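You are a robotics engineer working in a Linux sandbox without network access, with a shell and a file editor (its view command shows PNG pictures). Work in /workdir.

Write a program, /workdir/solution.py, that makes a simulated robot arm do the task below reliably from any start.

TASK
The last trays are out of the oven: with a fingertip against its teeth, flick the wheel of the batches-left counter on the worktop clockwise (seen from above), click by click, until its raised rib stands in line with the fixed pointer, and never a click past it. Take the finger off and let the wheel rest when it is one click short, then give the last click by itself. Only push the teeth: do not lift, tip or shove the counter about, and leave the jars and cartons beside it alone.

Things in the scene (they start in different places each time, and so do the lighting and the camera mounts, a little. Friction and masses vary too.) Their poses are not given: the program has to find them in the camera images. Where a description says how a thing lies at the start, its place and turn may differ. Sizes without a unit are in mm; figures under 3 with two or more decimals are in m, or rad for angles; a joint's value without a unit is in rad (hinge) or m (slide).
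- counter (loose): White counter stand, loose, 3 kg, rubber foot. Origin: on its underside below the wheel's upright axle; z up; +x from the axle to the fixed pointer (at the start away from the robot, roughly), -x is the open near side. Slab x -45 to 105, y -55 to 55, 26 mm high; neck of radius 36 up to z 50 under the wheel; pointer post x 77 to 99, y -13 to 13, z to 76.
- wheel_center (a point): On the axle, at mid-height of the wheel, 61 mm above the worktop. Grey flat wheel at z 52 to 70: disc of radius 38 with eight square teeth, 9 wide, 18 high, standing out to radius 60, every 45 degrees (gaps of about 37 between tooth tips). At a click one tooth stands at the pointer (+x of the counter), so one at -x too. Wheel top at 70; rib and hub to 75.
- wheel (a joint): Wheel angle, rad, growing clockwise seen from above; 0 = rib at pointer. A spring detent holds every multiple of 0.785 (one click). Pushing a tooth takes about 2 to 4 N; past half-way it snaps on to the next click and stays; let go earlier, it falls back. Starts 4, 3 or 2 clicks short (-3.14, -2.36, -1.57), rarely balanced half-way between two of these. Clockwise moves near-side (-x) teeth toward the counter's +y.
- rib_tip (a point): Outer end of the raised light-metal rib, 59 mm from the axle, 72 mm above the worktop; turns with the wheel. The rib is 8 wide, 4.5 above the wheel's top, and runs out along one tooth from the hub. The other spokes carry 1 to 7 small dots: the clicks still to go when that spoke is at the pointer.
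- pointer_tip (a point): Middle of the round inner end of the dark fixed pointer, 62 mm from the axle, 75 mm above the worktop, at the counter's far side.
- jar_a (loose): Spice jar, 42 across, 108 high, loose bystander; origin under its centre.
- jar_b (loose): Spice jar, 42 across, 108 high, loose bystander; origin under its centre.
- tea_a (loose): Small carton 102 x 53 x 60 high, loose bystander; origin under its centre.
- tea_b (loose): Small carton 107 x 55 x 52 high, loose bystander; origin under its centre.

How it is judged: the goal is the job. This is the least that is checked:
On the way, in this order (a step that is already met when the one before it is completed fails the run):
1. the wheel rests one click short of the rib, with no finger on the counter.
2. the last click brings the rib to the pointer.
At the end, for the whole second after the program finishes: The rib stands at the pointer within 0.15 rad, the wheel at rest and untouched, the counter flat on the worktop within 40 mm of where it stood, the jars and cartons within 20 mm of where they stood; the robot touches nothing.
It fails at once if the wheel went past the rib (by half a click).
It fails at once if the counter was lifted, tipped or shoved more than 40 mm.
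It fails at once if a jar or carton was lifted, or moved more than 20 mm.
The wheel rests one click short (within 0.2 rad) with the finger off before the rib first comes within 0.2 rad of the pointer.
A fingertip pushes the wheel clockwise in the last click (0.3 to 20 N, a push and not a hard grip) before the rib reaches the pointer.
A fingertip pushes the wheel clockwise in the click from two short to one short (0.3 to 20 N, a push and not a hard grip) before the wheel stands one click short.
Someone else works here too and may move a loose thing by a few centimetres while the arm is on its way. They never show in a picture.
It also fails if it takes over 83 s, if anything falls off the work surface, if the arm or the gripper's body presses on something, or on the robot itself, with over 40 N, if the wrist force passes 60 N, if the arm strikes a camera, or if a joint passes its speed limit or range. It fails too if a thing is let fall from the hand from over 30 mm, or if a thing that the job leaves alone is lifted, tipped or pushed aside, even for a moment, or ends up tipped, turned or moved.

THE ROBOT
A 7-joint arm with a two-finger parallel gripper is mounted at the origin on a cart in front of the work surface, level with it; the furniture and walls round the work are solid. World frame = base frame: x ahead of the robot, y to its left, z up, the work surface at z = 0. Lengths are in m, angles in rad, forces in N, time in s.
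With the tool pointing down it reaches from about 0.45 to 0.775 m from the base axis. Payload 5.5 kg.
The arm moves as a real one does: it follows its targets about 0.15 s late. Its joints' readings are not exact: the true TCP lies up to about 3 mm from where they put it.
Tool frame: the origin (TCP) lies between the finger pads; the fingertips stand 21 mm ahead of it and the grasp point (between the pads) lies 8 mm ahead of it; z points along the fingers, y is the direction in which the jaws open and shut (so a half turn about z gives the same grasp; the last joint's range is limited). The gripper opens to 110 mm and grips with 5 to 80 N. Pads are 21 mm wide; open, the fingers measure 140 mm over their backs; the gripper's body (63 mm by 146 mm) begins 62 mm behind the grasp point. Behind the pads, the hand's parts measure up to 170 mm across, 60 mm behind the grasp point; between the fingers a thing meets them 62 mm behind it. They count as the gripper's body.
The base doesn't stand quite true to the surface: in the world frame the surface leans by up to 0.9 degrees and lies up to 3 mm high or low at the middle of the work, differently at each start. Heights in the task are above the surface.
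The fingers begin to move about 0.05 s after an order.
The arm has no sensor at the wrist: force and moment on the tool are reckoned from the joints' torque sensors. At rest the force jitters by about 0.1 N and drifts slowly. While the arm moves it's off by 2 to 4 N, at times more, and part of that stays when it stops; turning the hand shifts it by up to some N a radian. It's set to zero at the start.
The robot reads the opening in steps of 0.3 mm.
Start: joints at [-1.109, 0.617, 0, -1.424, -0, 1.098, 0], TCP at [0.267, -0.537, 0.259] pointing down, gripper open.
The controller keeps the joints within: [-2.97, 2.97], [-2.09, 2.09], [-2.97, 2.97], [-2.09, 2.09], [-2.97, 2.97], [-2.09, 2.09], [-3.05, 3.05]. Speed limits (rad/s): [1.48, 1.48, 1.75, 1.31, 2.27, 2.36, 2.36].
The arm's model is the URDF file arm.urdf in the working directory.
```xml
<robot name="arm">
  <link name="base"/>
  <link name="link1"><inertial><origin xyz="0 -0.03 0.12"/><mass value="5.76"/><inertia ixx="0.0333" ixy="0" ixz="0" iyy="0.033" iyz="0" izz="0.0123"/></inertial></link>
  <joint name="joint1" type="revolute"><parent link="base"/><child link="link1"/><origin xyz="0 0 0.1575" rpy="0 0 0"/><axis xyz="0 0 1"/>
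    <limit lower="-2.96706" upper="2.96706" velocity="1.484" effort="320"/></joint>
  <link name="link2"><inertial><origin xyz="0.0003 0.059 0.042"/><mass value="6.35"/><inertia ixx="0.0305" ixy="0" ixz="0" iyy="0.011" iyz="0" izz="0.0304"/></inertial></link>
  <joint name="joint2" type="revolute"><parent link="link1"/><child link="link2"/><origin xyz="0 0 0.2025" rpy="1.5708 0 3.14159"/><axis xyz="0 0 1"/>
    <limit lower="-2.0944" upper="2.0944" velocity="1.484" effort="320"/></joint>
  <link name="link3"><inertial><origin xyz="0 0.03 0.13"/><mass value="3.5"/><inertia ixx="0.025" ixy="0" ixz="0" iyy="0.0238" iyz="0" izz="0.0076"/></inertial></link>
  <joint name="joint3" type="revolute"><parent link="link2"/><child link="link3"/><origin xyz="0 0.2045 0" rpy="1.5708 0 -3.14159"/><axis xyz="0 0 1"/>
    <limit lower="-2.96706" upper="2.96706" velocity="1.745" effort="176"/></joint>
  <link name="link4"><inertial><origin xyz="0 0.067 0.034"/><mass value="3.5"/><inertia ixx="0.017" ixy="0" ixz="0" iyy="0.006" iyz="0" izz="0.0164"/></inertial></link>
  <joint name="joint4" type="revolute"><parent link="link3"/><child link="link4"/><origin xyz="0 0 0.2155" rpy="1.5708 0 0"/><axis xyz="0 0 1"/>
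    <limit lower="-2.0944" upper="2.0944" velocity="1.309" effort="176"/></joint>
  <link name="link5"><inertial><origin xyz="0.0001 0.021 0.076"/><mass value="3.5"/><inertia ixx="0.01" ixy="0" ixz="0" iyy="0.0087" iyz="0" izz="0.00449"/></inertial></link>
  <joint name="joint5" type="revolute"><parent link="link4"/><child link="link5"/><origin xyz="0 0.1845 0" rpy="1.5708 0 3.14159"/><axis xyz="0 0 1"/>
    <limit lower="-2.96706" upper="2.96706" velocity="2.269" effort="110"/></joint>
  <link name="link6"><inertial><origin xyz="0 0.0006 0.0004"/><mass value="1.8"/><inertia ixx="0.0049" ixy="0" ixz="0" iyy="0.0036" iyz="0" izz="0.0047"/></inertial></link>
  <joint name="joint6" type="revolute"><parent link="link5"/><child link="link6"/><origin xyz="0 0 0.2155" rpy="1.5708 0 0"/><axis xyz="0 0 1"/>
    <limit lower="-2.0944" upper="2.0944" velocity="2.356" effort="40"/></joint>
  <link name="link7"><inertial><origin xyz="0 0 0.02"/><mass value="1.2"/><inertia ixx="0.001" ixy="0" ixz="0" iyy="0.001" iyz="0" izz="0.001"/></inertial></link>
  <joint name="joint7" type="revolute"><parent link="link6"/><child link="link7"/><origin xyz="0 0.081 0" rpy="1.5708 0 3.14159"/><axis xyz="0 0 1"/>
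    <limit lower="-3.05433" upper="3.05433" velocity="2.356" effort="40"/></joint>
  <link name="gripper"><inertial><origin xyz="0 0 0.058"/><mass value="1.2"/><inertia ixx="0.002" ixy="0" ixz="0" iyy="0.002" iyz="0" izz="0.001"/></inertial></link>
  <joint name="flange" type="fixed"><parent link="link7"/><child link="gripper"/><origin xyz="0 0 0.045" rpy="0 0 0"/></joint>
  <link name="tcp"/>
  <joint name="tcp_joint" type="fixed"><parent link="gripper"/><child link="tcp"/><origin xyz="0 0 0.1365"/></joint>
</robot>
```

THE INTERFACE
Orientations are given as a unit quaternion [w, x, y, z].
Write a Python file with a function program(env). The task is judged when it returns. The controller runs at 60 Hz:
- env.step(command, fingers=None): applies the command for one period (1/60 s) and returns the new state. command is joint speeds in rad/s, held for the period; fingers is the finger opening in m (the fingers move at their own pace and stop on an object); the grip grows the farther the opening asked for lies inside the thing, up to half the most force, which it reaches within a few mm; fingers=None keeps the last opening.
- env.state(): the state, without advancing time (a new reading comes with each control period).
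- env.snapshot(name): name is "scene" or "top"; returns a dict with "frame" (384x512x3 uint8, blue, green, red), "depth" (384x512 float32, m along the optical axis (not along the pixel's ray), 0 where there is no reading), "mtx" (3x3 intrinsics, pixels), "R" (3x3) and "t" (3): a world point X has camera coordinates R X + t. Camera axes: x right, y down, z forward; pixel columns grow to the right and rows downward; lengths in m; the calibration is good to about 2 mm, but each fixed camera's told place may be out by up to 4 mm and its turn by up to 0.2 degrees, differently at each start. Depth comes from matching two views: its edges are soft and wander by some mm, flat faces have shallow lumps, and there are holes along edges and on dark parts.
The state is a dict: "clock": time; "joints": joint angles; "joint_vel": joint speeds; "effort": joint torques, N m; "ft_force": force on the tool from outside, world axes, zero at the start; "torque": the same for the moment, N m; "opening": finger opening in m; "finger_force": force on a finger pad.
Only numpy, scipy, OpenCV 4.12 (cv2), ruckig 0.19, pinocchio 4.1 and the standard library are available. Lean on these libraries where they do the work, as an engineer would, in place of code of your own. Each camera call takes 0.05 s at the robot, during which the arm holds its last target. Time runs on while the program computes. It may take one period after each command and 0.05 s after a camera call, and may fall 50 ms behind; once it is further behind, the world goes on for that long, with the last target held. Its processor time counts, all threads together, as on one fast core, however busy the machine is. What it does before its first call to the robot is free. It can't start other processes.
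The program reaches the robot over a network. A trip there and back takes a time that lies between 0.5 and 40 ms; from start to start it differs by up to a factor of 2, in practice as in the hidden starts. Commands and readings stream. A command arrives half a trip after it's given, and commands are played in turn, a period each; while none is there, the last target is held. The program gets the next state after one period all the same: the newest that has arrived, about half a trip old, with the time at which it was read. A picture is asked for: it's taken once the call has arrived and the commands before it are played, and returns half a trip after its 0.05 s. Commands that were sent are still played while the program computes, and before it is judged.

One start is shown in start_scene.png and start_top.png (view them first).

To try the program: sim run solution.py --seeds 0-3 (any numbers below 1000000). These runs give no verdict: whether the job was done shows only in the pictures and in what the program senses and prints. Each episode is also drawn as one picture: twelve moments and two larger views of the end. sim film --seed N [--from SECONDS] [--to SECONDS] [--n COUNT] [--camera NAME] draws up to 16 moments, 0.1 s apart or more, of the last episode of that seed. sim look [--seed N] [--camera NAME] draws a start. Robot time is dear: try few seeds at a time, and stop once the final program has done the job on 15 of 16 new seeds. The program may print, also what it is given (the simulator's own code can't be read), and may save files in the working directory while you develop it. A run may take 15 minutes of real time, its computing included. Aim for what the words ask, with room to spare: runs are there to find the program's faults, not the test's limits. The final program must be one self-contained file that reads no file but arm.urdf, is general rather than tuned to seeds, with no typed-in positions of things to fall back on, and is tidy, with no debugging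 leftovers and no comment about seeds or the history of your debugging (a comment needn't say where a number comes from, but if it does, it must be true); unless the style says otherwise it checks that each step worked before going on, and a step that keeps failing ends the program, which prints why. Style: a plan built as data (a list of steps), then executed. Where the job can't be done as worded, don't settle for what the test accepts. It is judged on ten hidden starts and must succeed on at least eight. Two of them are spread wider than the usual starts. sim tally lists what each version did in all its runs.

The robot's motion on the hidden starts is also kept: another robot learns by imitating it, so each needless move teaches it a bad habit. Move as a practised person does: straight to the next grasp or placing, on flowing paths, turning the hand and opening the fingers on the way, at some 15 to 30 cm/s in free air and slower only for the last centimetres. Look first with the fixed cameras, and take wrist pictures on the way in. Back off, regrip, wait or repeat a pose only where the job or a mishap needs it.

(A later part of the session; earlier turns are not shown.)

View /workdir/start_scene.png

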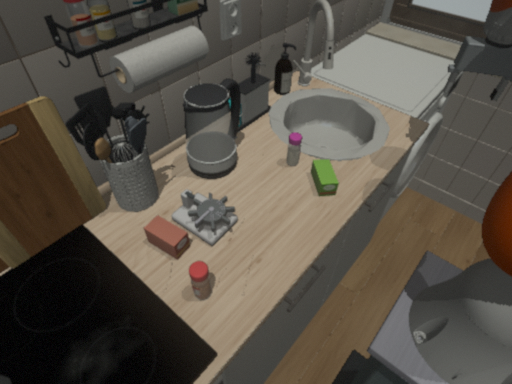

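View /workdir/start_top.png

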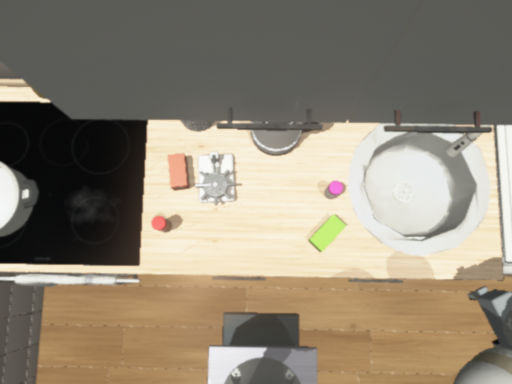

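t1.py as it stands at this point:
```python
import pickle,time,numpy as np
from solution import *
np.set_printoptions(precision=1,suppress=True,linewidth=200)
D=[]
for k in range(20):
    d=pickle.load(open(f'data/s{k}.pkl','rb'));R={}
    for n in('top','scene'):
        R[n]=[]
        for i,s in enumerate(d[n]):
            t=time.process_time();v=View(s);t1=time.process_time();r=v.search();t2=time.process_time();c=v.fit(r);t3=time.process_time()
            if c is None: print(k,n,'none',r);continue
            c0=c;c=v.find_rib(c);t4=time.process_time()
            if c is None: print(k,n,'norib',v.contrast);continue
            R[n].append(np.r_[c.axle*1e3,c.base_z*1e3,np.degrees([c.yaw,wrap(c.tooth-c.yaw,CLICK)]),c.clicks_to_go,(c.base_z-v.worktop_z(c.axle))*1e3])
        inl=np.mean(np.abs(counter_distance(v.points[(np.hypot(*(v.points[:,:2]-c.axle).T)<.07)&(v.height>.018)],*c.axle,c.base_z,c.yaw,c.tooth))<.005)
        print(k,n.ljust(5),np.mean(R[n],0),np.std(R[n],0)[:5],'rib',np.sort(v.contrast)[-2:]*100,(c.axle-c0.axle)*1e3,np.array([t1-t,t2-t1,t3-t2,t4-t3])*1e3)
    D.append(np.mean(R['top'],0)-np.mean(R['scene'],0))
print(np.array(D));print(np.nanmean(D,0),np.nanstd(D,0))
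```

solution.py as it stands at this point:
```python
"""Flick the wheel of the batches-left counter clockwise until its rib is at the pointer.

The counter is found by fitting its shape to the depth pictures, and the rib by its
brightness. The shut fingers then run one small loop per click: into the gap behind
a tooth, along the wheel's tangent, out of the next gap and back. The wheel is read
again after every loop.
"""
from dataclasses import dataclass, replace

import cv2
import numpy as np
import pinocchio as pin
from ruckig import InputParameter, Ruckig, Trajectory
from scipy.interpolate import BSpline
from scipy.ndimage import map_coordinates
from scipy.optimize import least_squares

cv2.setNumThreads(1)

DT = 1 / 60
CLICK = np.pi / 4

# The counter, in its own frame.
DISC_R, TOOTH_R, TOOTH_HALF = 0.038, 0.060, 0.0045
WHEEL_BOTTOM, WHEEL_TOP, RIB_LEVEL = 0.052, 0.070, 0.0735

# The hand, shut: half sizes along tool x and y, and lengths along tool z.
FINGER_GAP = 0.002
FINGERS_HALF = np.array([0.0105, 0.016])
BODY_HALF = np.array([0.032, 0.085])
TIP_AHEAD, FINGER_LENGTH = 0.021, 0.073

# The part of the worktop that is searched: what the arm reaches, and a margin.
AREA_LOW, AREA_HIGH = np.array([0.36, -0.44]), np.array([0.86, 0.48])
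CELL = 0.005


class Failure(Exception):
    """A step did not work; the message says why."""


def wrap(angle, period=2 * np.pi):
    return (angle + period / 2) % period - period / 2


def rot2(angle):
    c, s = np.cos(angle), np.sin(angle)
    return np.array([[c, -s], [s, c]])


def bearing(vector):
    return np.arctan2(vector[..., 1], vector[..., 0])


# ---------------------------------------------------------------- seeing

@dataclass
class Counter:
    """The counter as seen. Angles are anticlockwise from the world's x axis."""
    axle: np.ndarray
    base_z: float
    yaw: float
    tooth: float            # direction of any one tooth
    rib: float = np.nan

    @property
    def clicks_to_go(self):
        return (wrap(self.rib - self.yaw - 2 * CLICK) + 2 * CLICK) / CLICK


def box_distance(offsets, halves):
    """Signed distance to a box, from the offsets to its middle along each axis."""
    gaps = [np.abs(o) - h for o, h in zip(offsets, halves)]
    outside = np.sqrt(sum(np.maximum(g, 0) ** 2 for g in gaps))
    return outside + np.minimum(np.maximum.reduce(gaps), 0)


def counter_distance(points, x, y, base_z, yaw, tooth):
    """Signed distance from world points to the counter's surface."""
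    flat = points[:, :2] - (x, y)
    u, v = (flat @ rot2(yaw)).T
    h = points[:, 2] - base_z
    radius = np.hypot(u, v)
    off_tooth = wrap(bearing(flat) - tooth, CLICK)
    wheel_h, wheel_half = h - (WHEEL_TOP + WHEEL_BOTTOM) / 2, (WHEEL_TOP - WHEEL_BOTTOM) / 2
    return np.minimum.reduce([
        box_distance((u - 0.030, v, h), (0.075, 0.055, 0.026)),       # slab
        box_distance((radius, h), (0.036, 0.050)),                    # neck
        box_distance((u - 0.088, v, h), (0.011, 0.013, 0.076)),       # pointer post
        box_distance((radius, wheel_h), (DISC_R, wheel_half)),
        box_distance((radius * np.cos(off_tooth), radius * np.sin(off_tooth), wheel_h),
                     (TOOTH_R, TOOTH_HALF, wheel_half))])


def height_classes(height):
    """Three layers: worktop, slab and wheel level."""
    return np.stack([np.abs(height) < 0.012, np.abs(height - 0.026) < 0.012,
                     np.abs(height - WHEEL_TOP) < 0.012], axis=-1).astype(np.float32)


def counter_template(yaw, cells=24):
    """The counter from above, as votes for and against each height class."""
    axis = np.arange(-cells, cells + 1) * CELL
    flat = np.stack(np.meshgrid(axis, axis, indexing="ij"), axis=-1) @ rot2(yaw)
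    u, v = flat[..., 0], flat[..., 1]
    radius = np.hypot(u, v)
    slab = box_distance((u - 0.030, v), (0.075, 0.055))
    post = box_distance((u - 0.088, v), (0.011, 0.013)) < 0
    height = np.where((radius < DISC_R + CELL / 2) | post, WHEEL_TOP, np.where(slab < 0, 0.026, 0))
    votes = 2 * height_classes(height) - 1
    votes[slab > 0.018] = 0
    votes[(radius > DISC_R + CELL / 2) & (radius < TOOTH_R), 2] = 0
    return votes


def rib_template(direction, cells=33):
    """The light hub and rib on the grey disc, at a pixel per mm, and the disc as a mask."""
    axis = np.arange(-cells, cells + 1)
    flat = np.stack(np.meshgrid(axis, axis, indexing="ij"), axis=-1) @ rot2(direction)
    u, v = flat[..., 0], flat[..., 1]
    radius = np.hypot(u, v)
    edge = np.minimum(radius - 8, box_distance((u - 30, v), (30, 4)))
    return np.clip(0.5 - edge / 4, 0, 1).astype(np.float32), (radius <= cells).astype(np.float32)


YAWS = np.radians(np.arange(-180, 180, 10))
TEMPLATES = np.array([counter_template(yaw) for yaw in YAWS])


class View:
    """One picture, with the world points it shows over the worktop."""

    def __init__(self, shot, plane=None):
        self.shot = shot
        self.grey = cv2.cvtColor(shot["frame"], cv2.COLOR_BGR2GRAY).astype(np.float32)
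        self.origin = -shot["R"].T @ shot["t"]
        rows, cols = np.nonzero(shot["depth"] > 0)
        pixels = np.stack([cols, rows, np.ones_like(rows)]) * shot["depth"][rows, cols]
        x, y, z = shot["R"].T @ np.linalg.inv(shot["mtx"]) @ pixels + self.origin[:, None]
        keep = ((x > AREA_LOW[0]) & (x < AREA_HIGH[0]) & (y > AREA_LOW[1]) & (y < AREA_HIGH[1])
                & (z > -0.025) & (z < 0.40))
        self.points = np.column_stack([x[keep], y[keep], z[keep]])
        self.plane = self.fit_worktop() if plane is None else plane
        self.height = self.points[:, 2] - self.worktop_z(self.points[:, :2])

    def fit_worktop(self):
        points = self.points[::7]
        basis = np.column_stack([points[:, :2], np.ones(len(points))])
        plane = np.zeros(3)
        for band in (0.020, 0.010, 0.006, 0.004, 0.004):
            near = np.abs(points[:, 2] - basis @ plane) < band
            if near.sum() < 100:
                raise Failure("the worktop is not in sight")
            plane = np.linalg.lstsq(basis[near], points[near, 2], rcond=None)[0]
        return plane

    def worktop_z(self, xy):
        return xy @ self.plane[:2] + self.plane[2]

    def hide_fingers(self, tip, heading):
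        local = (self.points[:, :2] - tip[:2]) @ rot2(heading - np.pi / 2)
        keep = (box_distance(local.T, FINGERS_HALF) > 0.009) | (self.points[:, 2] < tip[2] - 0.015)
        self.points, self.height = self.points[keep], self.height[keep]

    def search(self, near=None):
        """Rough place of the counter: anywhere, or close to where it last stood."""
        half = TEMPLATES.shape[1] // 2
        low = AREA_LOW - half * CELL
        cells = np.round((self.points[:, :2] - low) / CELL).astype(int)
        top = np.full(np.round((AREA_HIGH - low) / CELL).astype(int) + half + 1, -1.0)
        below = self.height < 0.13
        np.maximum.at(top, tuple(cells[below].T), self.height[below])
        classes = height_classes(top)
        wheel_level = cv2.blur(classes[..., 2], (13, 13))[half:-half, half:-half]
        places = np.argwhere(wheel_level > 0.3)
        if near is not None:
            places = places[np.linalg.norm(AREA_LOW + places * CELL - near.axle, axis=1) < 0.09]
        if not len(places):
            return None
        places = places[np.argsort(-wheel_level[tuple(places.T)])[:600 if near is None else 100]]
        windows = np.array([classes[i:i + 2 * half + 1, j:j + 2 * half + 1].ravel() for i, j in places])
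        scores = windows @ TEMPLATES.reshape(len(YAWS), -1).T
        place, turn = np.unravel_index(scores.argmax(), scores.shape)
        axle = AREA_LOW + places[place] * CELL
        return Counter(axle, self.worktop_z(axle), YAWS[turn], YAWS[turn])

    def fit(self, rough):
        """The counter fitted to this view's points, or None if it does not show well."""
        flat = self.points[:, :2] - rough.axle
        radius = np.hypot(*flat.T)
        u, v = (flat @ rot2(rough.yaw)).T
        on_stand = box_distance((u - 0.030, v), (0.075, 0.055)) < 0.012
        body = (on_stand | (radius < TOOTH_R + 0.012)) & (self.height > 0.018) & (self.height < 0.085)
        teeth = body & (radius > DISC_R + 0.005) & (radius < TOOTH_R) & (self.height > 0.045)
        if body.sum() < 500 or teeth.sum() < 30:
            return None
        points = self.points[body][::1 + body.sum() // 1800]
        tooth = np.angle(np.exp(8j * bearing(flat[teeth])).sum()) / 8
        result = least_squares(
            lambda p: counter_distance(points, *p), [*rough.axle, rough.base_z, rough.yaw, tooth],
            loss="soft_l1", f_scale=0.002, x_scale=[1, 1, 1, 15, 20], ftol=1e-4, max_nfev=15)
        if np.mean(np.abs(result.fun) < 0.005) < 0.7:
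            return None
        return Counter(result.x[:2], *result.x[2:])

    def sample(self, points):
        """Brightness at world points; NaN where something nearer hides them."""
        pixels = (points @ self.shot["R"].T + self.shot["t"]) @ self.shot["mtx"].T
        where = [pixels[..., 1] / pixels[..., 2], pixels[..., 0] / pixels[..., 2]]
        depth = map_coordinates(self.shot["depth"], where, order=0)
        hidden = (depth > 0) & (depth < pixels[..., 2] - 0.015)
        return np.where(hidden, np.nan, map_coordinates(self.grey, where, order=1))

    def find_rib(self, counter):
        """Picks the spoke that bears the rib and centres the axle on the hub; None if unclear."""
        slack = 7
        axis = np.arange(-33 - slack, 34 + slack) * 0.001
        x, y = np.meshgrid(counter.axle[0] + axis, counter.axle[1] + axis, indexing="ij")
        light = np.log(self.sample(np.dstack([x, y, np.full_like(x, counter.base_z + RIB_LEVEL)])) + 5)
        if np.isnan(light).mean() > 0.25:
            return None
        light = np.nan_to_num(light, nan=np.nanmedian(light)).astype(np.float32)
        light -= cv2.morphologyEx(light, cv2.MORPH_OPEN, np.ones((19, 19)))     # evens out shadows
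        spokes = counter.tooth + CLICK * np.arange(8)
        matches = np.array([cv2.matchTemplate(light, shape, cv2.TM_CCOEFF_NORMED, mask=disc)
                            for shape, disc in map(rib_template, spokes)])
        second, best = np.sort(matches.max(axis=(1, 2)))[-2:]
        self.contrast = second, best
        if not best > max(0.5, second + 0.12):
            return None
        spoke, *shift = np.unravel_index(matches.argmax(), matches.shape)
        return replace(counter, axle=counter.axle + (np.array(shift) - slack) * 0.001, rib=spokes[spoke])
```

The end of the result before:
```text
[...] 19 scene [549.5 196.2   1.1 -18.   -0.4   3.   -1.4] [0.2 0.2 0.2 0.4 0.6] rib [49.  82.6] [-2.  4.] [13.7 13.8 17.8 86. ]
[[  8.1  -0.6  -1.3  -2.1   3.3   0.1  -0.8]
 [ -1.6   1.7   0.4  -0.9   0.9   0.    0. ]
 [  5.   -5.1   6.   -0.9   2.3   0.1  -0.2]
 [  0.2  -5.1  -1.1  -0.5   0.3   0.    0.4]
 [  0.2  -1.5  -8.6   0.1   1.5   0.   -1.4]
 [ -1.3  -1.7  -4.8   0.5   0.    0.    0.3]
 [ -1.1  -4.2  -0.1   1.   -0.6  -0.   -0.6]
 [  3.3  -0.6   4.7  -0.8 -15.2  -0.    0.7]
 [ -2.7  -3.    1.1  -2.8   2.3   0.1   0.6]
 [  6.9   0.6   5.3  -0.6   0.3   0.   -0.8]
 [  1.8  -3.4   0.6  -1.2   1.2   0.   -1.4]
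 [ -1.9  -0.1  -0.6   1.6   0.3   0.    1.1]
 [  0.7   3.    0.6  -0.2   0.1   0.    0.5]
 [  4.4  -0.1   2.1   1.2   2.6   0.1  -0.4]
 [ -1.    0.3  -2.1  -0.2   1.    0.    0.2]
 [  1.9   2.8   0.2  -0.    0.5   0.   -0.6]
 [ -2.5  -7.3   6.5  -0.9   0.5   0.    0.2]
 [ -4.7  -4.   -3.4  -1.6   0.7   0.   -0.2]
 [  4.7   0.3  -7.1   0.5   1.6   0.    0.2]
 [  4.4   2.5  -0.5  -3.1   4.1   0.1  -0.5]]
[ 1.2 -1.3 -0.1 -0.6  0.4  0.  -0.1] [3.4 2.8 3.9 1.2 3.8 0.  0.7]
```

```bash
cd /workdir; python - <<'E'
s=open('solution.py').read()
s=s.replace("from scipy.interpolate import BSpline\n","")
s=s.replace("import pinocchio as pin\n","import pinocchio as pin\nfrom numpy.lib.stride_tricks import sliding_window_view\n")
a=s.index('def rib_template');b=s.index('YAWS =')
s=s[:a]+'''def rib_template(flat, direction):
    """Brightness of the light hub and rib on the grey disc, at offsets from the axle."""
    u, v = (flat @ rot2(direction)).T
    edge = np.minimum(np.hypot(u, v) - 0.008, box_distance((u - 0.030, v), (0.030, 0.004)))
    return np.clip(0.5 - edge / 0.004, 0, 1)


def normalised(rows):
    rows = (rows - rows.mean(axis=-1, keepdims=True)).astype(np.float32)
    return rows / (np.linalg.norm(rows, axis=-1, keepdims=True) + 1e-6)


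'''+s[b:]
a=s.index('    def find_rib')
s=s[:a]+'''    def find_rib(self, counter):
        """Picks the spoke that bears the rib and centres the axle on the hub; None if unclear."""
        pitch, reach, slack = 0.001, 32, 9
        axis = np.arange(-reach - slack, reach + slack + 1) * pitch
        flat = np.stack(np.meshgrid(axis, axis, indexing="ij"), axis=-1)
        level = np.full(flat.shape[:2], counter.base_z + RIB_LEVEL)
        light = np.log(self.sample(np.dstack([counter.axle + flat, level])) + 5)
        if np.isnan(light).mean() > 0.25:
            return None
        light = np.nan_to_num(light, nan=np.nanmedian(light)).astype(np.float32)
        light = cv2.morphologyEx(light, cv2.MORPH_TOPHAT, np.ones((19, 19)))    # evens out shadows
        offsets = flat[slack:-slack:2, slack:-slack:2]
        disc = np.linalg.norm(offsets, axis=-1) < reach * pitch
        windows = sliding_window_view(light, (2 * reach + 1,) * 2)[:, :, ::2, ::2][:, :, disc]
        spokes = counter.tooth + CLICK * np.arange(8)
        matches = normalised(windows) @ normalised(np.array([rib_template(offsets[disc], a) for a in spokes])).T
        second, best = np.sort(matches.max(axis=(0, 1)))[-2:]
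        self.contrast = second, best
        if best < max(0.55, second + 0.10):
            return None
        *shift, spoke = np.unravel_index(matches.argmax(), matches.shape)
        return replace(counter, axle=counter.axle + (np.array(shift) - slack) * pitch, rib=spokes[spoke])

    def counter(self, near=None):
        rough = self.search(near)
        fitted = rough and self.fit(rough)
        return fitted and self.find_rib(fitted)


class Eyes:
    """Keeps the latest reading of the counter and of the things round it."""

    def __init__(self, env):
        self.env = env
        for _ in range(TRIES):
            views = {name: View(env.snapshot(name)) for name in ("scene", "top")}
            seen = {name: c for name, view in views.items() if (c := view.counter())}
            if len(seen) == 2 and np.linalg.norm(seen["scene"].axle - seen["top"].axle) < 0.02:
                break
        else:
            if len(seen) != 1:
                raise Failure("the counter was not found, or the cameras disagree on its place")
        # Each camera's told place is a little out, so later readings are shifted to their mean.
        places = {name: np.r_[c.axle, c.base_z] for name, c in seen.items()}
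        mean = np.mean(list(places.values()), axis=0)
        self.shifts = {name: mean - place for name, place in places.items()}
        self.planes = {name: views[name].plane for name in seen}
        self.viewpoint = views["scene"].origin
        self.tall = np.vstack([view.points[view.height > LOW_THINGS, :2] for view in views.values()])
        name = next(iter(seen))
        self.keep(name, views[name], seen[name])

    def keep(self, name, view, counter):
        shift = self.shifts[name]
        self.counter = replace(counter, axle=counter.axle + shift[:2], base_z=counter.base_z + shift[2])
        low = view.points[(view.height > 0.038) & (view.height < LOW_THINGS), :2]
        self.low = low[np.linalg.norm(low - counter.axle, axis=1) > TOOTH_R + 0.025] + shift[:2]

    def look(self, arm):
        """Reads the counter again; False if neither camera sees it well."""
        for name in 2 * list(self.planes):
            view = View(self.env.snapshot(name), self.planes[name])
            view.hide_fingers(*arm.measured())
            counter = view.counter(self.counter)
            if counter:
                self.keep(name, view, counter)
                return True
        return False


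# ---------------------------------------------------------------- moving

@dataclass
class Leg:
    """A move of the fingertips. The next leg sets off when `blend` metres of this one are left."""
    tip: np.ndarray
    heading: float          # direction of the jaws' axis
    speed: float
    blend: float = 0.0


class Arm:
    """Moves the downward-pointing hand. A pose is (radius, azimuth, tip height, tool yaw)."""

    def __init__(self, env):
        self.env = env
        self.model = pin.buildModelFromUrdf("arm.urdf")
        self.data = self.model.createData()
        self.tcp = self.model.getFrameId("tcp")
        self.joints = np.array(env.state()["joints"])
        tip, heading = self.measured()
        self.pose = np.array([np.hypot(*tip[:2]), bearing(tip), tip[2], wrap(heading - np.pi / 2)])

    @property
    def tip(self):
        radius, azimuth, z, _ = self.pose
        return np.array([radius * np.cos(azimuth), radius * np.sin(azimuth), z])

    def placement(self, joints):
        pin.framesForwardKinematics(self.model, self.data, joints)
        return self.data.oMf[self.tcp]

    def measured(self):
        tool = self.placement(np.array(self.env.state()["joints"]))
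        return tool.translation + TIP_AHEAD * tool.rotation[:, 2], bearing(tool.rotation[:, 1])

    def command(self, pose):
        """Steps to the pose for one period, with the third joint held still."""
        self.pose = pose
        turn = pin.rpy.rpyToMatrix(0, np.pi, pose[3])
        joints, free = self.joints.copy(), [0, 1, 3, 4, 5, 6]
        for _ in range(2):
            tool = self.placement(joints)
            error = np.r_[self.tip + (0, 0, TIP_AHEAD) - tool.translation, pin.log3(turn @ tool.rotation.T)]
            jacobian = pin.computeFrameJacobian(self.model, self.data, joints, self.tcp, pin.LOCAL_WORLD_ALIGNED)
            joints[free] += np.linalg.solve(jacobian[:, free], error)
        if np.any(np.abs(joints) > self.model.upperPositionLimit - 0.015):
            raise Failure("the move would take a joint to its limit")
        speeds = (joints - self.joints) / DT
        speeds /= max(1, np.max(np.abs(speeds) / (0.85 * self.model.velocityLimit)))
        self.joints += speeds * DT
        return self.env.step(speeds, FINGER_GAP)

    def path(self, legs):
        """A pose per period: the sum of one jerk-limited move per leg, overlapping at the corners."""
        start, begin, parts = self.pose, 0, []
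        for leg in legs:
            azimuth = bearing(leg.tip)
            easy = np.clip(start[3], azimuth - 1.3, azimuth + 1.3)      # keeps the last joint in range
            goal = np.array([np.hypot(*leg.tip[:2]), azimuth, leg.tip[2],
                             easy + wrap(leg.heading - np.pi / 2 - easy, np.pi)])
            length = np.linalg.norm((goal - start) * (1, (start[0] + goal[0]) / 2, 1, 0.2))
            if length < 0.0005:
                continue
            limits, profile = InputParameter(1), Trajectory(1)
            limits.target_position = [length]
            limits.max_velocity, limits.max_acceleration, limits.max_jerk = [leg.speed], [0.7], [8.0]
            Ruckig(1).calculate(limits, profile)
            done = np.array([profile.at_time(t)[0][0] for t in np.arange(0, profile.duration + DT, DT)])
            parts.append((begin, np.outer(done / length, goal - start)))
            begin += np.argmax(done >= length - leg.blend - 1e-6)
            start = goal
        ticks = np.arange(1, max((first + len(part) for first, part in parts), default=0))
        return self.pose + sum((part[np.clip(ticks - first, 0, len(part) - 1)] for first, part in parts),
                               np.zeros((len(ticks), 4)))

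    def move(self, legs, guarded=False):
        """Runs the legs. A guarded move that meets too much force backs out and returns False."""
        poses = self.path(legs)
        unloaded = np.array(self.env.state()["ft_force"])
        for i, pose in enumerate(poses):
            force = self.command(pose)["ft_force"] - unloaded
            if guarded and np.linalg.norm(force) > FORCE_LIMIT:
                for earlier in poses[max(0, i - 25):i][::-1]:
                    self.command(earlier)
                return False
        return True

    def wait(self, seconds):
        for _ in range(round(seconds / DT)):
            self.command(self.pose)


@dataclass
class Side:
    """Where on the wheel the fingers work: at the tooth `index` places from the near one.

    Places are given as `out`, from the axle to the fingers' inner face, and `along`, clockwise.
    """
    counter: Counter
    index: int

    @property
    def heading(self):
        return self.counter.yaw + np.pi + self.index * CLICK - PUSH_LEAD

    def axes(self):
        return rot2(self.heading) * (1, -1)

    def tip(self, out, along, height=PUSH_HEIGHT):
        flat = self.counter.axle + self.axes() @ (out + FINGERS_HALF[1], along)
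        return np.r_[flat, self.counter.base_z + height]

    def local(self, xy):
        return (xy - self.counter.axle) @ self.axes() - (FINGERS_HALF[1], 0)

    @staticmethod
    def entry(turn=1.0):
        """`along` of the gap behind the tooth, when `turn` clicks are left to push."""
        return ENTRY_R * np.tan(CLICK / 2 - PUSH_LEAD - turn * CLICK)

    def clearance(self, things, reach):
        """Room between the things and a box of half sizes `reach` carried round the loop."""
        low, high = np.array([PUSH_OUT, self.entry()]), np.array([CLEAR_OUT, PUSH_END])
        gaps = box_distance((self.local(things) - (low + high) / 2).T, (high - low) / 2 + reach)
        return np.sort(np.r_[gaps, np.ones(STRAY_POINTS + 1)])[STRAY_POINTS]

    def cost(self, eyes):
        """Low where there is room, the scene camera sees past the hand, and the near side is close."""
        radii = [np.hypot(*self.tip(out, along)[:2])
                 for out in (PUSH_OUT, CLEAR_OUT) for along in (self.entry(), PUSH_END)]
        room = min(self.clearance(eyes.low, FINGERS_HALF[::-1]), self.clearance(eyes.tall, HAND_HALF))
        if room < 0.012 or min(radii) < REACH[0] or max(radii) > REACH[1]:
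            return np.inf
        off_view = abs(wrap(self.heading - bearing(eyes.viewpoint[:2] - self.counter.axle)))
        return 100 * max(0, 0.035 - room) + 5 * max(0, 1.0 - off_view) + 0.3 * abs(self.index)


# ---------------------------------------------------------------- the job

class Job:
    """The steps. Each returns None when it has worked, or else what was wrong."""

    def __init__(self, env):
        self.arm, self.eyes = Arm(env), Eyes(env)
        self.index = None

    @property
    def clicks(self):
        return self.eyes.counter.clicks_to_go

    @property
    def side(self):
        return Side(self.eyes.counter, self.index)

    def choose_side(self):
        costs = {i: Side(self.eyes.counter, i).cost(self.eyes) - 0.5 * (i == self.index) for i in range(-2, 3)}
        self.index = min(costs, key=costs.get)
        if np.isinf(costs[self.index]):
            raise Failure("no side of the wheel is both free and in reach")
        return self.side

    def rise(self):
        """The leg straight up to the hovering height."""
        height = self.eyes.counter.base_z + HOVER_HEIGHT
        return Leg(np.r_[self.arm.tip[:2], height], self.arm.pose[3] + np.pi / 2, NEAR_SPEED, 0.015)

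    def read(self):
        """Reads the wheel; if the hand hides it, from high over the axle, where it is out of the way."""
        if self.eyes.look(self.arm):
            return
        up, counter = self.rise(), self.eyes.counter
        self.arm.move([up, replace(up, tip=np.r_[counter.axle, up.tip[2] + 0.02])])
        self.arm.wait(0.2)
        if not self.eyes.look(self.arm):
            raise Failure("the wheel can no longer be read")

    def turn_to(self, goal):
        """Clicks left to push for the wheel to stand `goal` short of the pointer."""
        turn = self.clicks - goal
        if turn < -0.4:
            raise Failure(f"the wheel stands {self.clicks:.2f} clicks short, past the {goal} aimed for")
        return turn

    def is_beside_wheel(self):
        out, along = self.side.local(self.arm.tip[:2])
        lowered = self.arm.tip[2] < self.eyes.counter.base_z + WHEEL_TOP
        return lowered and -0.006 < out - CLEAR_OUT < 0.02 and abs(along) < 0.06

    def approach(self):
        side = self.choose_side()
        self.arm.move([Leg(side.tip(CLEAR_OUT, side.entry(), HOVER_HEIGHT), side.heading, TRAVEL_SPEED)])
        self.read()
        if self.arm.env.state()["opening"] > FINGER_GAP + 0.003:
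            return "the fingers are not shut"
        return None

    def lower(self):
        side = self.choose_side()
        along = side.entry(self.clicks - next_goal(self.clicks))
        legs = [self.rise(),
                Leg(side.tip(CLEAR_OUT, along, HOVER_HEIGHT), side.heading, NEAR_SPEED, 0.015),
                Leg(side.tip(CLEAR_OUT, along), side.heading, NEAR_SPEED)]
        unhindered = self.arm.move(legs, guarded=True)
        self.read()
        if not unhindered:
            return "the fingers met something on the way down"
        return None if self.is_beside_wheel() else "the fingers are not beside the wheel"

    def click(self, goal):
        if self.turn_to(goal) < AT_CLICK:
            return None
        if not self.is_beside_wheel() or np.isinf(self.side.cost(self.eyes)):
            self.lower()
            if not self.is_beside_wheel() and self.arm.tip[2] < self.eyes.counter.base_z + WHEEL_TOP:
                return "the fingers are not beside the wheel"
        return self.push(goal)

    def push(self, goal):
        side, entry = self.side, Side.entry(min(self.turn_to(goal), 1 + AT_CLICK))
        loop = [((CLEAR_OUT, entry), NEAR_SPEED, 0.003),
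                ((PUSH_OUT, entry), NEAR_SPEED, 0.005),
                ((PUSH_OUT, PUSH_END), PUSH_SPEED, 0.0005),
                ((CLEAR_OUT, PUSH_END), NEAR_SPEED, 0.007),
                ((CLEAR_OUT, Side.entry()) if goal else (CLEAR_OUT, PUSH_END, HOVER_HEIGHT), NEAR_SPEED, 0)]
        unhindered = self.arm.move([Leg(side.tip(*place), side.heading, speed, blend)
                                    for place, speed, blend in loop], guarded=True)
        if not unhindered:
            self.arm.move([self.rise()])
        self.read()
        if abs(self.turn_to(goal)) < AT_CLICK:
            return None
        return f"the wheel stands {self.clicks:.2f} clicks short"

    def rest(self, goal, seconds):
        """Leaves the wheel alone and checks that it stays at its click."""
        self.arm.wait(seconds)
        self.read()
        if abs(self.turn_to(goal)) < AT_CLICK:
            return None
        return self.click(goal) or "the wheel did not stay at its click"


def next_goal(clicks):
    return max(1, int(np.ceil(clicks - AT_CLICK)) - 1)


def make_plan():
    """Clicks that the wheel is already past are skipped when their turn comes."""
    return [("approach", ()), ("lower", ()),
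            ("click", (3,)), ("click", (2,)), ("click", (1,)),
            ("rest", (1, 0.7)),
            ("click", (0,))]


def program(env):
    step = "first look"
    try:
        job = Job(env)
        for step, arguments in make_plan():
            for _ in range(TRIES):
                trouble = getattr(job, step)(*arguments)
                if trouble is None:
                    break
                print(f"{step}: {trouble}")
            else:
                raise Failure(f"still failing after {TRIES} tries")
        print(f"Done: the rib stands {job.clicks * CLICK:+.3f} rad from the pointer.")
    except Failure as failure:
        print(f"Stopped at '{step}': {failure}.")
'''
s=s.replace('''        if self.turn_to(goal) < AT_CLICK:
            return None
        if not self''','''        if goal > 1 and self.clicks < goal + AT_CLICK or abs(self.turn_to(goal)) < AT_CLICK:
            return None
        if not self''')
s=s.replace('''BODY_HALF = np.array([0.032, 0.085])
TIP_AHEAD, FINGER_LENGTH = 0.021, 0.073
''','''TIP_AHEAD = 0.021
HAND_HALF = np.array([0.085, 0.085])    # room for the gripper's body and the wrist
REACH = 0.425, 0.775

# The loop (see Side for `out` and `along`). Heights are the fingertips', above the worktop.
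PUSH_LEAD = np.radians(15)      # the push follows the tangent this far round from the tooth's start
PUSH_OUT, CLEAR_OUT = 0.046, 0.072
PUSH_END = 0.0085               # brings the tooth to just short of its next click
ENTRY_R = 0.053
PUSH_HEIGHT, HOVER_HEIGHT = 0.054, 0.140
LOW_THINGS = 0.120              # the gripper's body passes over anything lower
TRAVEL_SPEED, NEAR_SPEED, PUSH_SPEED = 0.28, 0.16, 0.06

AT_CLICK = 0.15                 # clicks
FORCE_LIMIT = 16.0
STRAY_POINTS = 8
TRIES = 4
''')
open('solution.py','w').write(s)
E
OMP_NUM_THREADS=1 python t1.py | cut -c1-200 | head -42
cat > mkdev.sh <<'X'
cat solution.py > dev.py
cat >> dev.py <<'E'

import pickle,time
_program=program
class Spy:
    def __init__(s,env): s.env=env;s.log=[];s.shots=[]
    def state(s): return s.env.state()
    def step(s,c,f=None):
        st=s.env.step(c,f);s.log.append(st);return st
    def snapshot(s,n):
        r=s.env.snapshot(n);s.shots.append((n,s.env.state(),r));return r
def program(env):
    spy=Spy(env);keep=Eyes.keep;mv=Arm.move;cs=Job.choose_side;sides=[]
    def k(self,name,view,c):
        keep(self,name,view,c);c=self.counter
        print('t=%.2f %s axle %s z %.1f yaw %.1f clicks %.2f'%(env.state()['clock'],name,(c.axle*1e3).round(1),c.base_z*1e3,np.degrees(c.yaw),c.clicks_to_go),np.round(getattr(view,'contrast',0),2))
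    def m(self,legs,guarded=False):
        n=len(spy.log);r=mv(self,legs,guarded)
        if guarded and len(spy.log)>n:
            F=np.array([s['ft_force'] for s in spy.log[n:]]);print('   move %.2fs maxF %.1f'%((len(F))/60,np.linalg.norm(F-F[0],axis=1).max()),r)
        return r
    def c(self):
        r=cs(self);print('   side',self.index,[round(float(Side(self.eyes.counter,i).cost(self.eyes)),1) for i in range(-2,3)]);sides.append(r.heading);return r
    Eyes.keep=k;Arm.move=m;Job.choose_side=c
    _program(spy)
    name='data/r%d.pkl'%(time.time_ns()%10**9);pickle.dump((spy.log,spy.shots,sides),open(name,'wb'));print(name)
E
X
sh mkdev.sh; sim run dev.py --seeds 0-1
```

```text
0 top   [495.6  26.    1.8 -20.3   3.1   2.1  -0.8] [0.2 0.4 0.2 0.3 1.2] rib [51.  78.1] [0. 0.] [16.3 13.2 40.3  5.8]
0 scene [487.6  26.6   3.  -18.2  -0.2   2.   -0. ] [0.1 0.4 0.4 0.5 0.8] rib [48.2 82.2] [0. 6.] [15.5 26.9 30.7  8.4]
1 top   [576.9  53.   -0.    1.4  20.5   3.5  -0.9] [0.2 0.2 0.4 0.6 0.7] rib [54.2 83.8] [-1. -2.] [15.  15.8 27.8  5.6]
1 scene [578.8  51.3  -0.5   2.3  19.6   3.4  -0.9] [0.3 0.4 0.2 0.3 1. ] rib [48.9 89.1] [-2.  4.] [17.2 19.2 42.4  6.8]
2 top   [550.3  35.3   1.9 -36.5   3.4   3.1   0.2] [0.2 0.2 0.1 1.2 1.2] rib [49.4 75. ] [-1.  0.] [16.7 13.3 41.9  6.3]
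2 scene [545.3  40.1  -4.  -35.6   1.1   3.    0.4] [0.2 0.5 0.1 0.3 0.2] rib [53.  82.5] [-2.  6.] [15.3 23.  26.6  5.9]
3 top   [529.1  38.6  -1.1 -11.2  -0.3   4.    0.5] [0.2 0.4 0.3 0.7 0.8] rib [52. 73.] [ 1. -3.] [13.4 13.  43.9  7.2]
3 scene [528.6  43.7  -0.  -10.7  -0.7   4.    0.1] [0.2 0.2 0.3 0.1 0.6] rib [54.4 88.9] [-3.  4.] [15.3 21.6 28.2  6.2]
4 top   [602.4 127.2  -2.2 -19.2   0.7   3.   -2.3] [0.2 0.2 0.1 1.3 1.9] rib [47.9 87.6] [ 2. -2.] [14.4 15.1 34.1  6.5]
4 scene [602.2 128.6   6.4 -19.3  -0.7   3.   -0.9] [0.2 0.3 0.3 0.4 0.4] rib [45.3 85.9] [-2.  5.] [10.6 11.1 17.8  3.3]
5 top   [528.6 148.6  -0.1  17.4  -1.7   4.   -0.8] [0.3 0.1 0.2 1.  0.5] rib [47.9 76.5] [-1. -5.] [12.7 12.2 22.8  3.6]
5 scene [530.  150.2   4.6  17.   -1.7   4.   -1.1] [0.1 0.3 0.1 0.3 0.4] rib [49.  82.2] [-1.  2.] [10.2 11.6 12.3  3.6]
6 top   [561.5  11.    6.4 -11.9   0.6   2.   -0.8] [0.2 0.  0.4 0.8 1.5] rib [49.4 77.5] [ 0. -1.] [12.1 16.5 33.   4.6]
6 scene [562.6  15.2   6.5 -12.9   1.1   2.   -0.3] [0.3 0.1 0.1 0.  0.4] rib [46.  84.8] [0. 5.] [12.3 12.7 27.5  4.5]
7 top   [570.5 174.9   5.3   0.2   6.8   3.5  -0.5] [ 0.2  0.2  0.   1.2 19.7] rib [54.8 82.5] [ 0. -3.] [12.1 13.9 37.2  4.7]
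7 scene [567.3 175.4   0.7   1.   22.    3.5  -1.1] [0.6 0.3 0.1 0.3 0.1] rib [52.3 84.6] [-2.  4.] [12.1 13.3 19.7  4. ]
8 top   [530.3  71.4   5.   16.    1.5   2.   -0.2] [0.1 0.1 0.3 0.8 0.6] rib [45.8 76.1] [0. 2.] [ 9.8 13.  22.4  4.7]
8 scene [533.   74.    4.   18.8  -0.9   2.   -0.8] [0.3 0.5 0.2 0.3 0.3] rib [50.9 86.7] [-2.  5.] [ 9.7 10.6 12.   4.5]
9 top   [506.5 -49.8   4.2  15.6  17.8   2.4  -0.6] [0.1 0.6 0.1 1.9 2.1] rib [51.  67.8] [2. 2.] [ 9.5  9.3 17.   3.2]
9 scene [499.6 -50.1  -1.1  16.2  17.5   2.4   0.1] [0.4 0.3 0.4 0.3 0.5] rib [41.6 86.8] [-1.  4.] [10.1 10.5 17.3  3.3]
10 top   [555.5  -4.7   4.6 -24.5   0.7   3.   -1.4] [0.3 0.4 0.5 1.5 1.3] rib [48.9 85.1] [ 0. -5.] [ 9.9  9.3 21.1  3.9]
10 scene [554.   -2.    4.  -23.3  -0.4   3.   -0. ] [0.1 0.4 0.2 0.2 0.4] rib [49.5 89. ] [-2.  6.] [10.3 12.9 18.4  4.4]
11 top   [529.4  68.3  -5.8 -38.4   0.3   4.    0.9] [0.1 0.2 0.3 0.8 0.7] rib [54.4 79.2] [1. 1.] [10.1  8.  36.4  3.5]
11 scene [531.2  68.7  -5.1 -40.1  -0.    4.   -0.3] [0.3 0.5 0.3 0.1 0.2] rib [45.3 82.4] [-2.  5.] [10.  11.9 18.3  3.6]
12 top   [584.5 182.    0.7 -14.1  13.1   3.3  -1.1] [0.  0.2 0.  0.7 0.5] rib [49.4 79. ] [-1. -2.] [12.8 13.1 41.   5.2]
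12 scene [583.8 179.    0.1 -13.9  13.    3.3  -1.5] [0.2 0.3 0.2 0.7 1. ] rib [52.9 84.8] [-2.  4.] [15.  17.1 34.1  5.6]
13 top   [508.9  19.9   4.7  -1.8   1.8   4.   -0.9] [0.1 0.2 0.2 2.  3.1] rib [52.4 78.3] [ 0. -4.] [12.9 13.6 35.2  4.8]
13 scene [503.5  20.3   2.6  -3.   -0.8   4.   -0.5] [0.3 0.2 0.2 0.2 0.7] rib [51.  84.3] [-2.  3.] [12.5 14.6 29.   4.5]
14 top   [509.9  88.8  -1.7  12.2 -10.7   2.8  -0.4] [0.1 0.2 0.2 0.6 1.4] rib [47.  86.6] [1. 0.] [12.2 12.6 24.8  4.8]
14 scene [510.6  88.5   0.4  12.4 -11.7   2.7  -0.6] [0.3 0.5 0.2 0.1 0.6] rib [50.1 90. ] [-3.  5.] [13.4 16.2 18.7  3.4]
15 top   [530.8 118.7  -3.2 -38.6   0.4   3.   -1.1] [0.5 0.6 0.2 0.8 1.2] rib [40.5 77.1] [ 0. -4.] [12.6 15.7 37.2  4.8]
15 scene [528.9 115.9  -3.5 -38.5  -0.1   3.   -0.5] [0.2 0.3 0.2 0.5 0.5] rib [49.4 86. ] [-2.  4.] [13.8 18.6 30.3  5.1]
16 top   [466.4  43.5   7.8   2.6   0.8   3.    0. ] [0.4 0.2 0.4 2.3 3.1] rib [45.6 85.7] [-1. -1.] [12.3 11.  51.7  5.1]
16 scene [468.9  50.4   1.3   3.6   0.3   3.   -0.2] [0.5 0.5 0.2 0.4 0.3] rib [46.6 88.5] [-1.  5.] [14.8 16.4 27.2  4.5]
17 top   [ 570.1 -106.5   -1.2  -21.     1.7    4.     0.3] [0.1 0.4 0.3 0.8 2.2] rib [52.4 81.5] [-3.  1.] [14.5 14.2 37.5  4.6]
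17 scene [ 575.1 -102.8    2.3  -19.4    1.     4.     0.5] [0.3 0.2 0.1 0.4 0.6] rib [46.4 85.6] [-2.  5.] [14.8 20.6 26.5  5.1]
18 top   [531.9  65.7  -3.2 -15.    1.7   2.   -0.4] [0.3 0.4 0.1 1.9 1.9] rib [49.8 73.4] [-1. -1.] [14.4 16.7 56.3  5.3]
18 scene [527.3  64.8   3.9 -15.5   0.    2.   -0.6] [0.2 0.4 0.2 0.5 0.3] rib [48.3 83.2] [-1.  5.] [11.9 14.9 21.8  4.9]
19 top   [553.9 199.    0.6 -21.    3.6   3.1  -1.9] [0.5 0.6 0.4 0.5 1.5] rib [47.9 82.3] [-2. -3.] [10.2  8.  20.7  3.8]
19 scene [549.5 196.2   1.1 -18.   -0.4   3.   -1.4] [0.2 0.2 0.2 0.4 0.6] rib [49.7 83.5] [-2.  4.] [10.5  8.8 12.8  3.5]
[[  8.1  -0.6  -1.3  -2.1   3.3   0.1  -0.8]
 [ -1.9   1.7   0.4  -0.9   0.9   0.    0. ]
seed 0: ran (7.93 s, 0.19 s of it while the program computed)
  peaks (forces smoothed over 0.04 s; joint_speed as a share of its limit): {'wrist_N': 1.72, 'joint_speed': 0.33}
  printed:
    t=0.23 scene axle [492.   26.5] z 2.6 yaw -18.9 clicks 2.00 [0.49 0.82]
       side -2 [0.6, 3.4, inf, inf, 0.6]
    t=3.53 scene axle [490.3  27.2] z 2.6 yaw -18.8 clicks 1.99 [0.46 0.77]
       side -2 [0.6, 3.4, inf, inf, 0.6]
       move 0.87s maxF 3.4 True
    Stopped at 'lower': the wheel can no longer be read.
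    data/r554138563.pkl
seed 1: ran (21.45 s, 0.18 s of it while the program computed)
  peaks (forces smoothed over 0.04 s; joint_speed as a share of its limit): {'wrist_N': 16.74, 'joint_speed': 0.33}
  printed:
    t=0.23 scene axle [577.6  52.2] z -0.5 yaw 2.8 clicks 3.42 [0.5  0.88]
       side 1 [1.3, 4.9, 1.5, 0.3, 2.9]
    t=2.94 scene axle [578.   51.5] z -0.6 yaw 2.9 clicks 3.44 [0.44 0.9 ]
       side 1 [1.3, 4.9, 1.5, 0.3, inf]
       move 1.12s maxF 2.8 True
    t=4.11 scene axle [578.2  52.3] z -0.5 yaw 2.8 clicks 3.43 [0.52 0.82]
       move 1.70s maxF 5.5 True
    t=5.86 scene axle [578.5  52.1] z -0.8 yaw 2.6 clicks 3.00 [0.43 0.93]
       move 1.83s maxF 17.6 False
    t=9.75 scene axle [567.9  75.6] z -0.2 yaw -17.9 clicks 3.04 [0.46 0.76]
    click: the wheel stands 3.04 clicks short
       side 1 [1.5, 3.0, 3.3, 0.3, 0.6]
       move 1.85s maxF 3.1 True
    t=11.65 scene axle [571.6  71.3] z 0.2 yaw -18.1 clicks 3.05 [0.51 0.89]
       move 1.28s maxF 18.7 False
    t=13.85 scene axle [570.9  73.1] z 0.0 yaw -19.3 clicks 2.97 [0.44 0.9 ]
    click: the wheel stands 2.97 clicks short
       side 1 [1.7, 2.9, 3.5, 0.3, 0.6]
       move 1.07s maxF 3.5 True
    t=14.97 scene axle [571.1  73.1] z 0.1 yaw -19.7 clicks 2.98 [0.49 0.87]
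       move 1.07s maxF 22.4 False
    t=16.95 scene axle [570.6  73.4] z 0.5 yaw -20.6 clicks 2.98 [0.4  0.88]
    click: the wheel stands 2.98 clicks short
       side 1 [1.7, 2.8, 3.6, 0.3, 1.3]
       move 0.87s maxF 2.4 True
    t=17.87 scene axle [571.9  73.6] z -0.1 yaw -19.4 clicks 3.03 [0.47 0.86]
       move 1.30s maxF 20.5 False
    t=20.09 scene axle [572.   75.5] z -0.4 yaw -21.8 clicks 3.02 [0.41 0.9 ]
    click: the wheel stands 3.02 clicks short
    Stopped at 'click': still failing after 4 tries.
    data/r196038678.pkl
seed 0 drawn, picture: /workdir/pics/film_23_0.png
seed 1 drawn, picture: /workdir/pics/film_23_1.png
2 run
```

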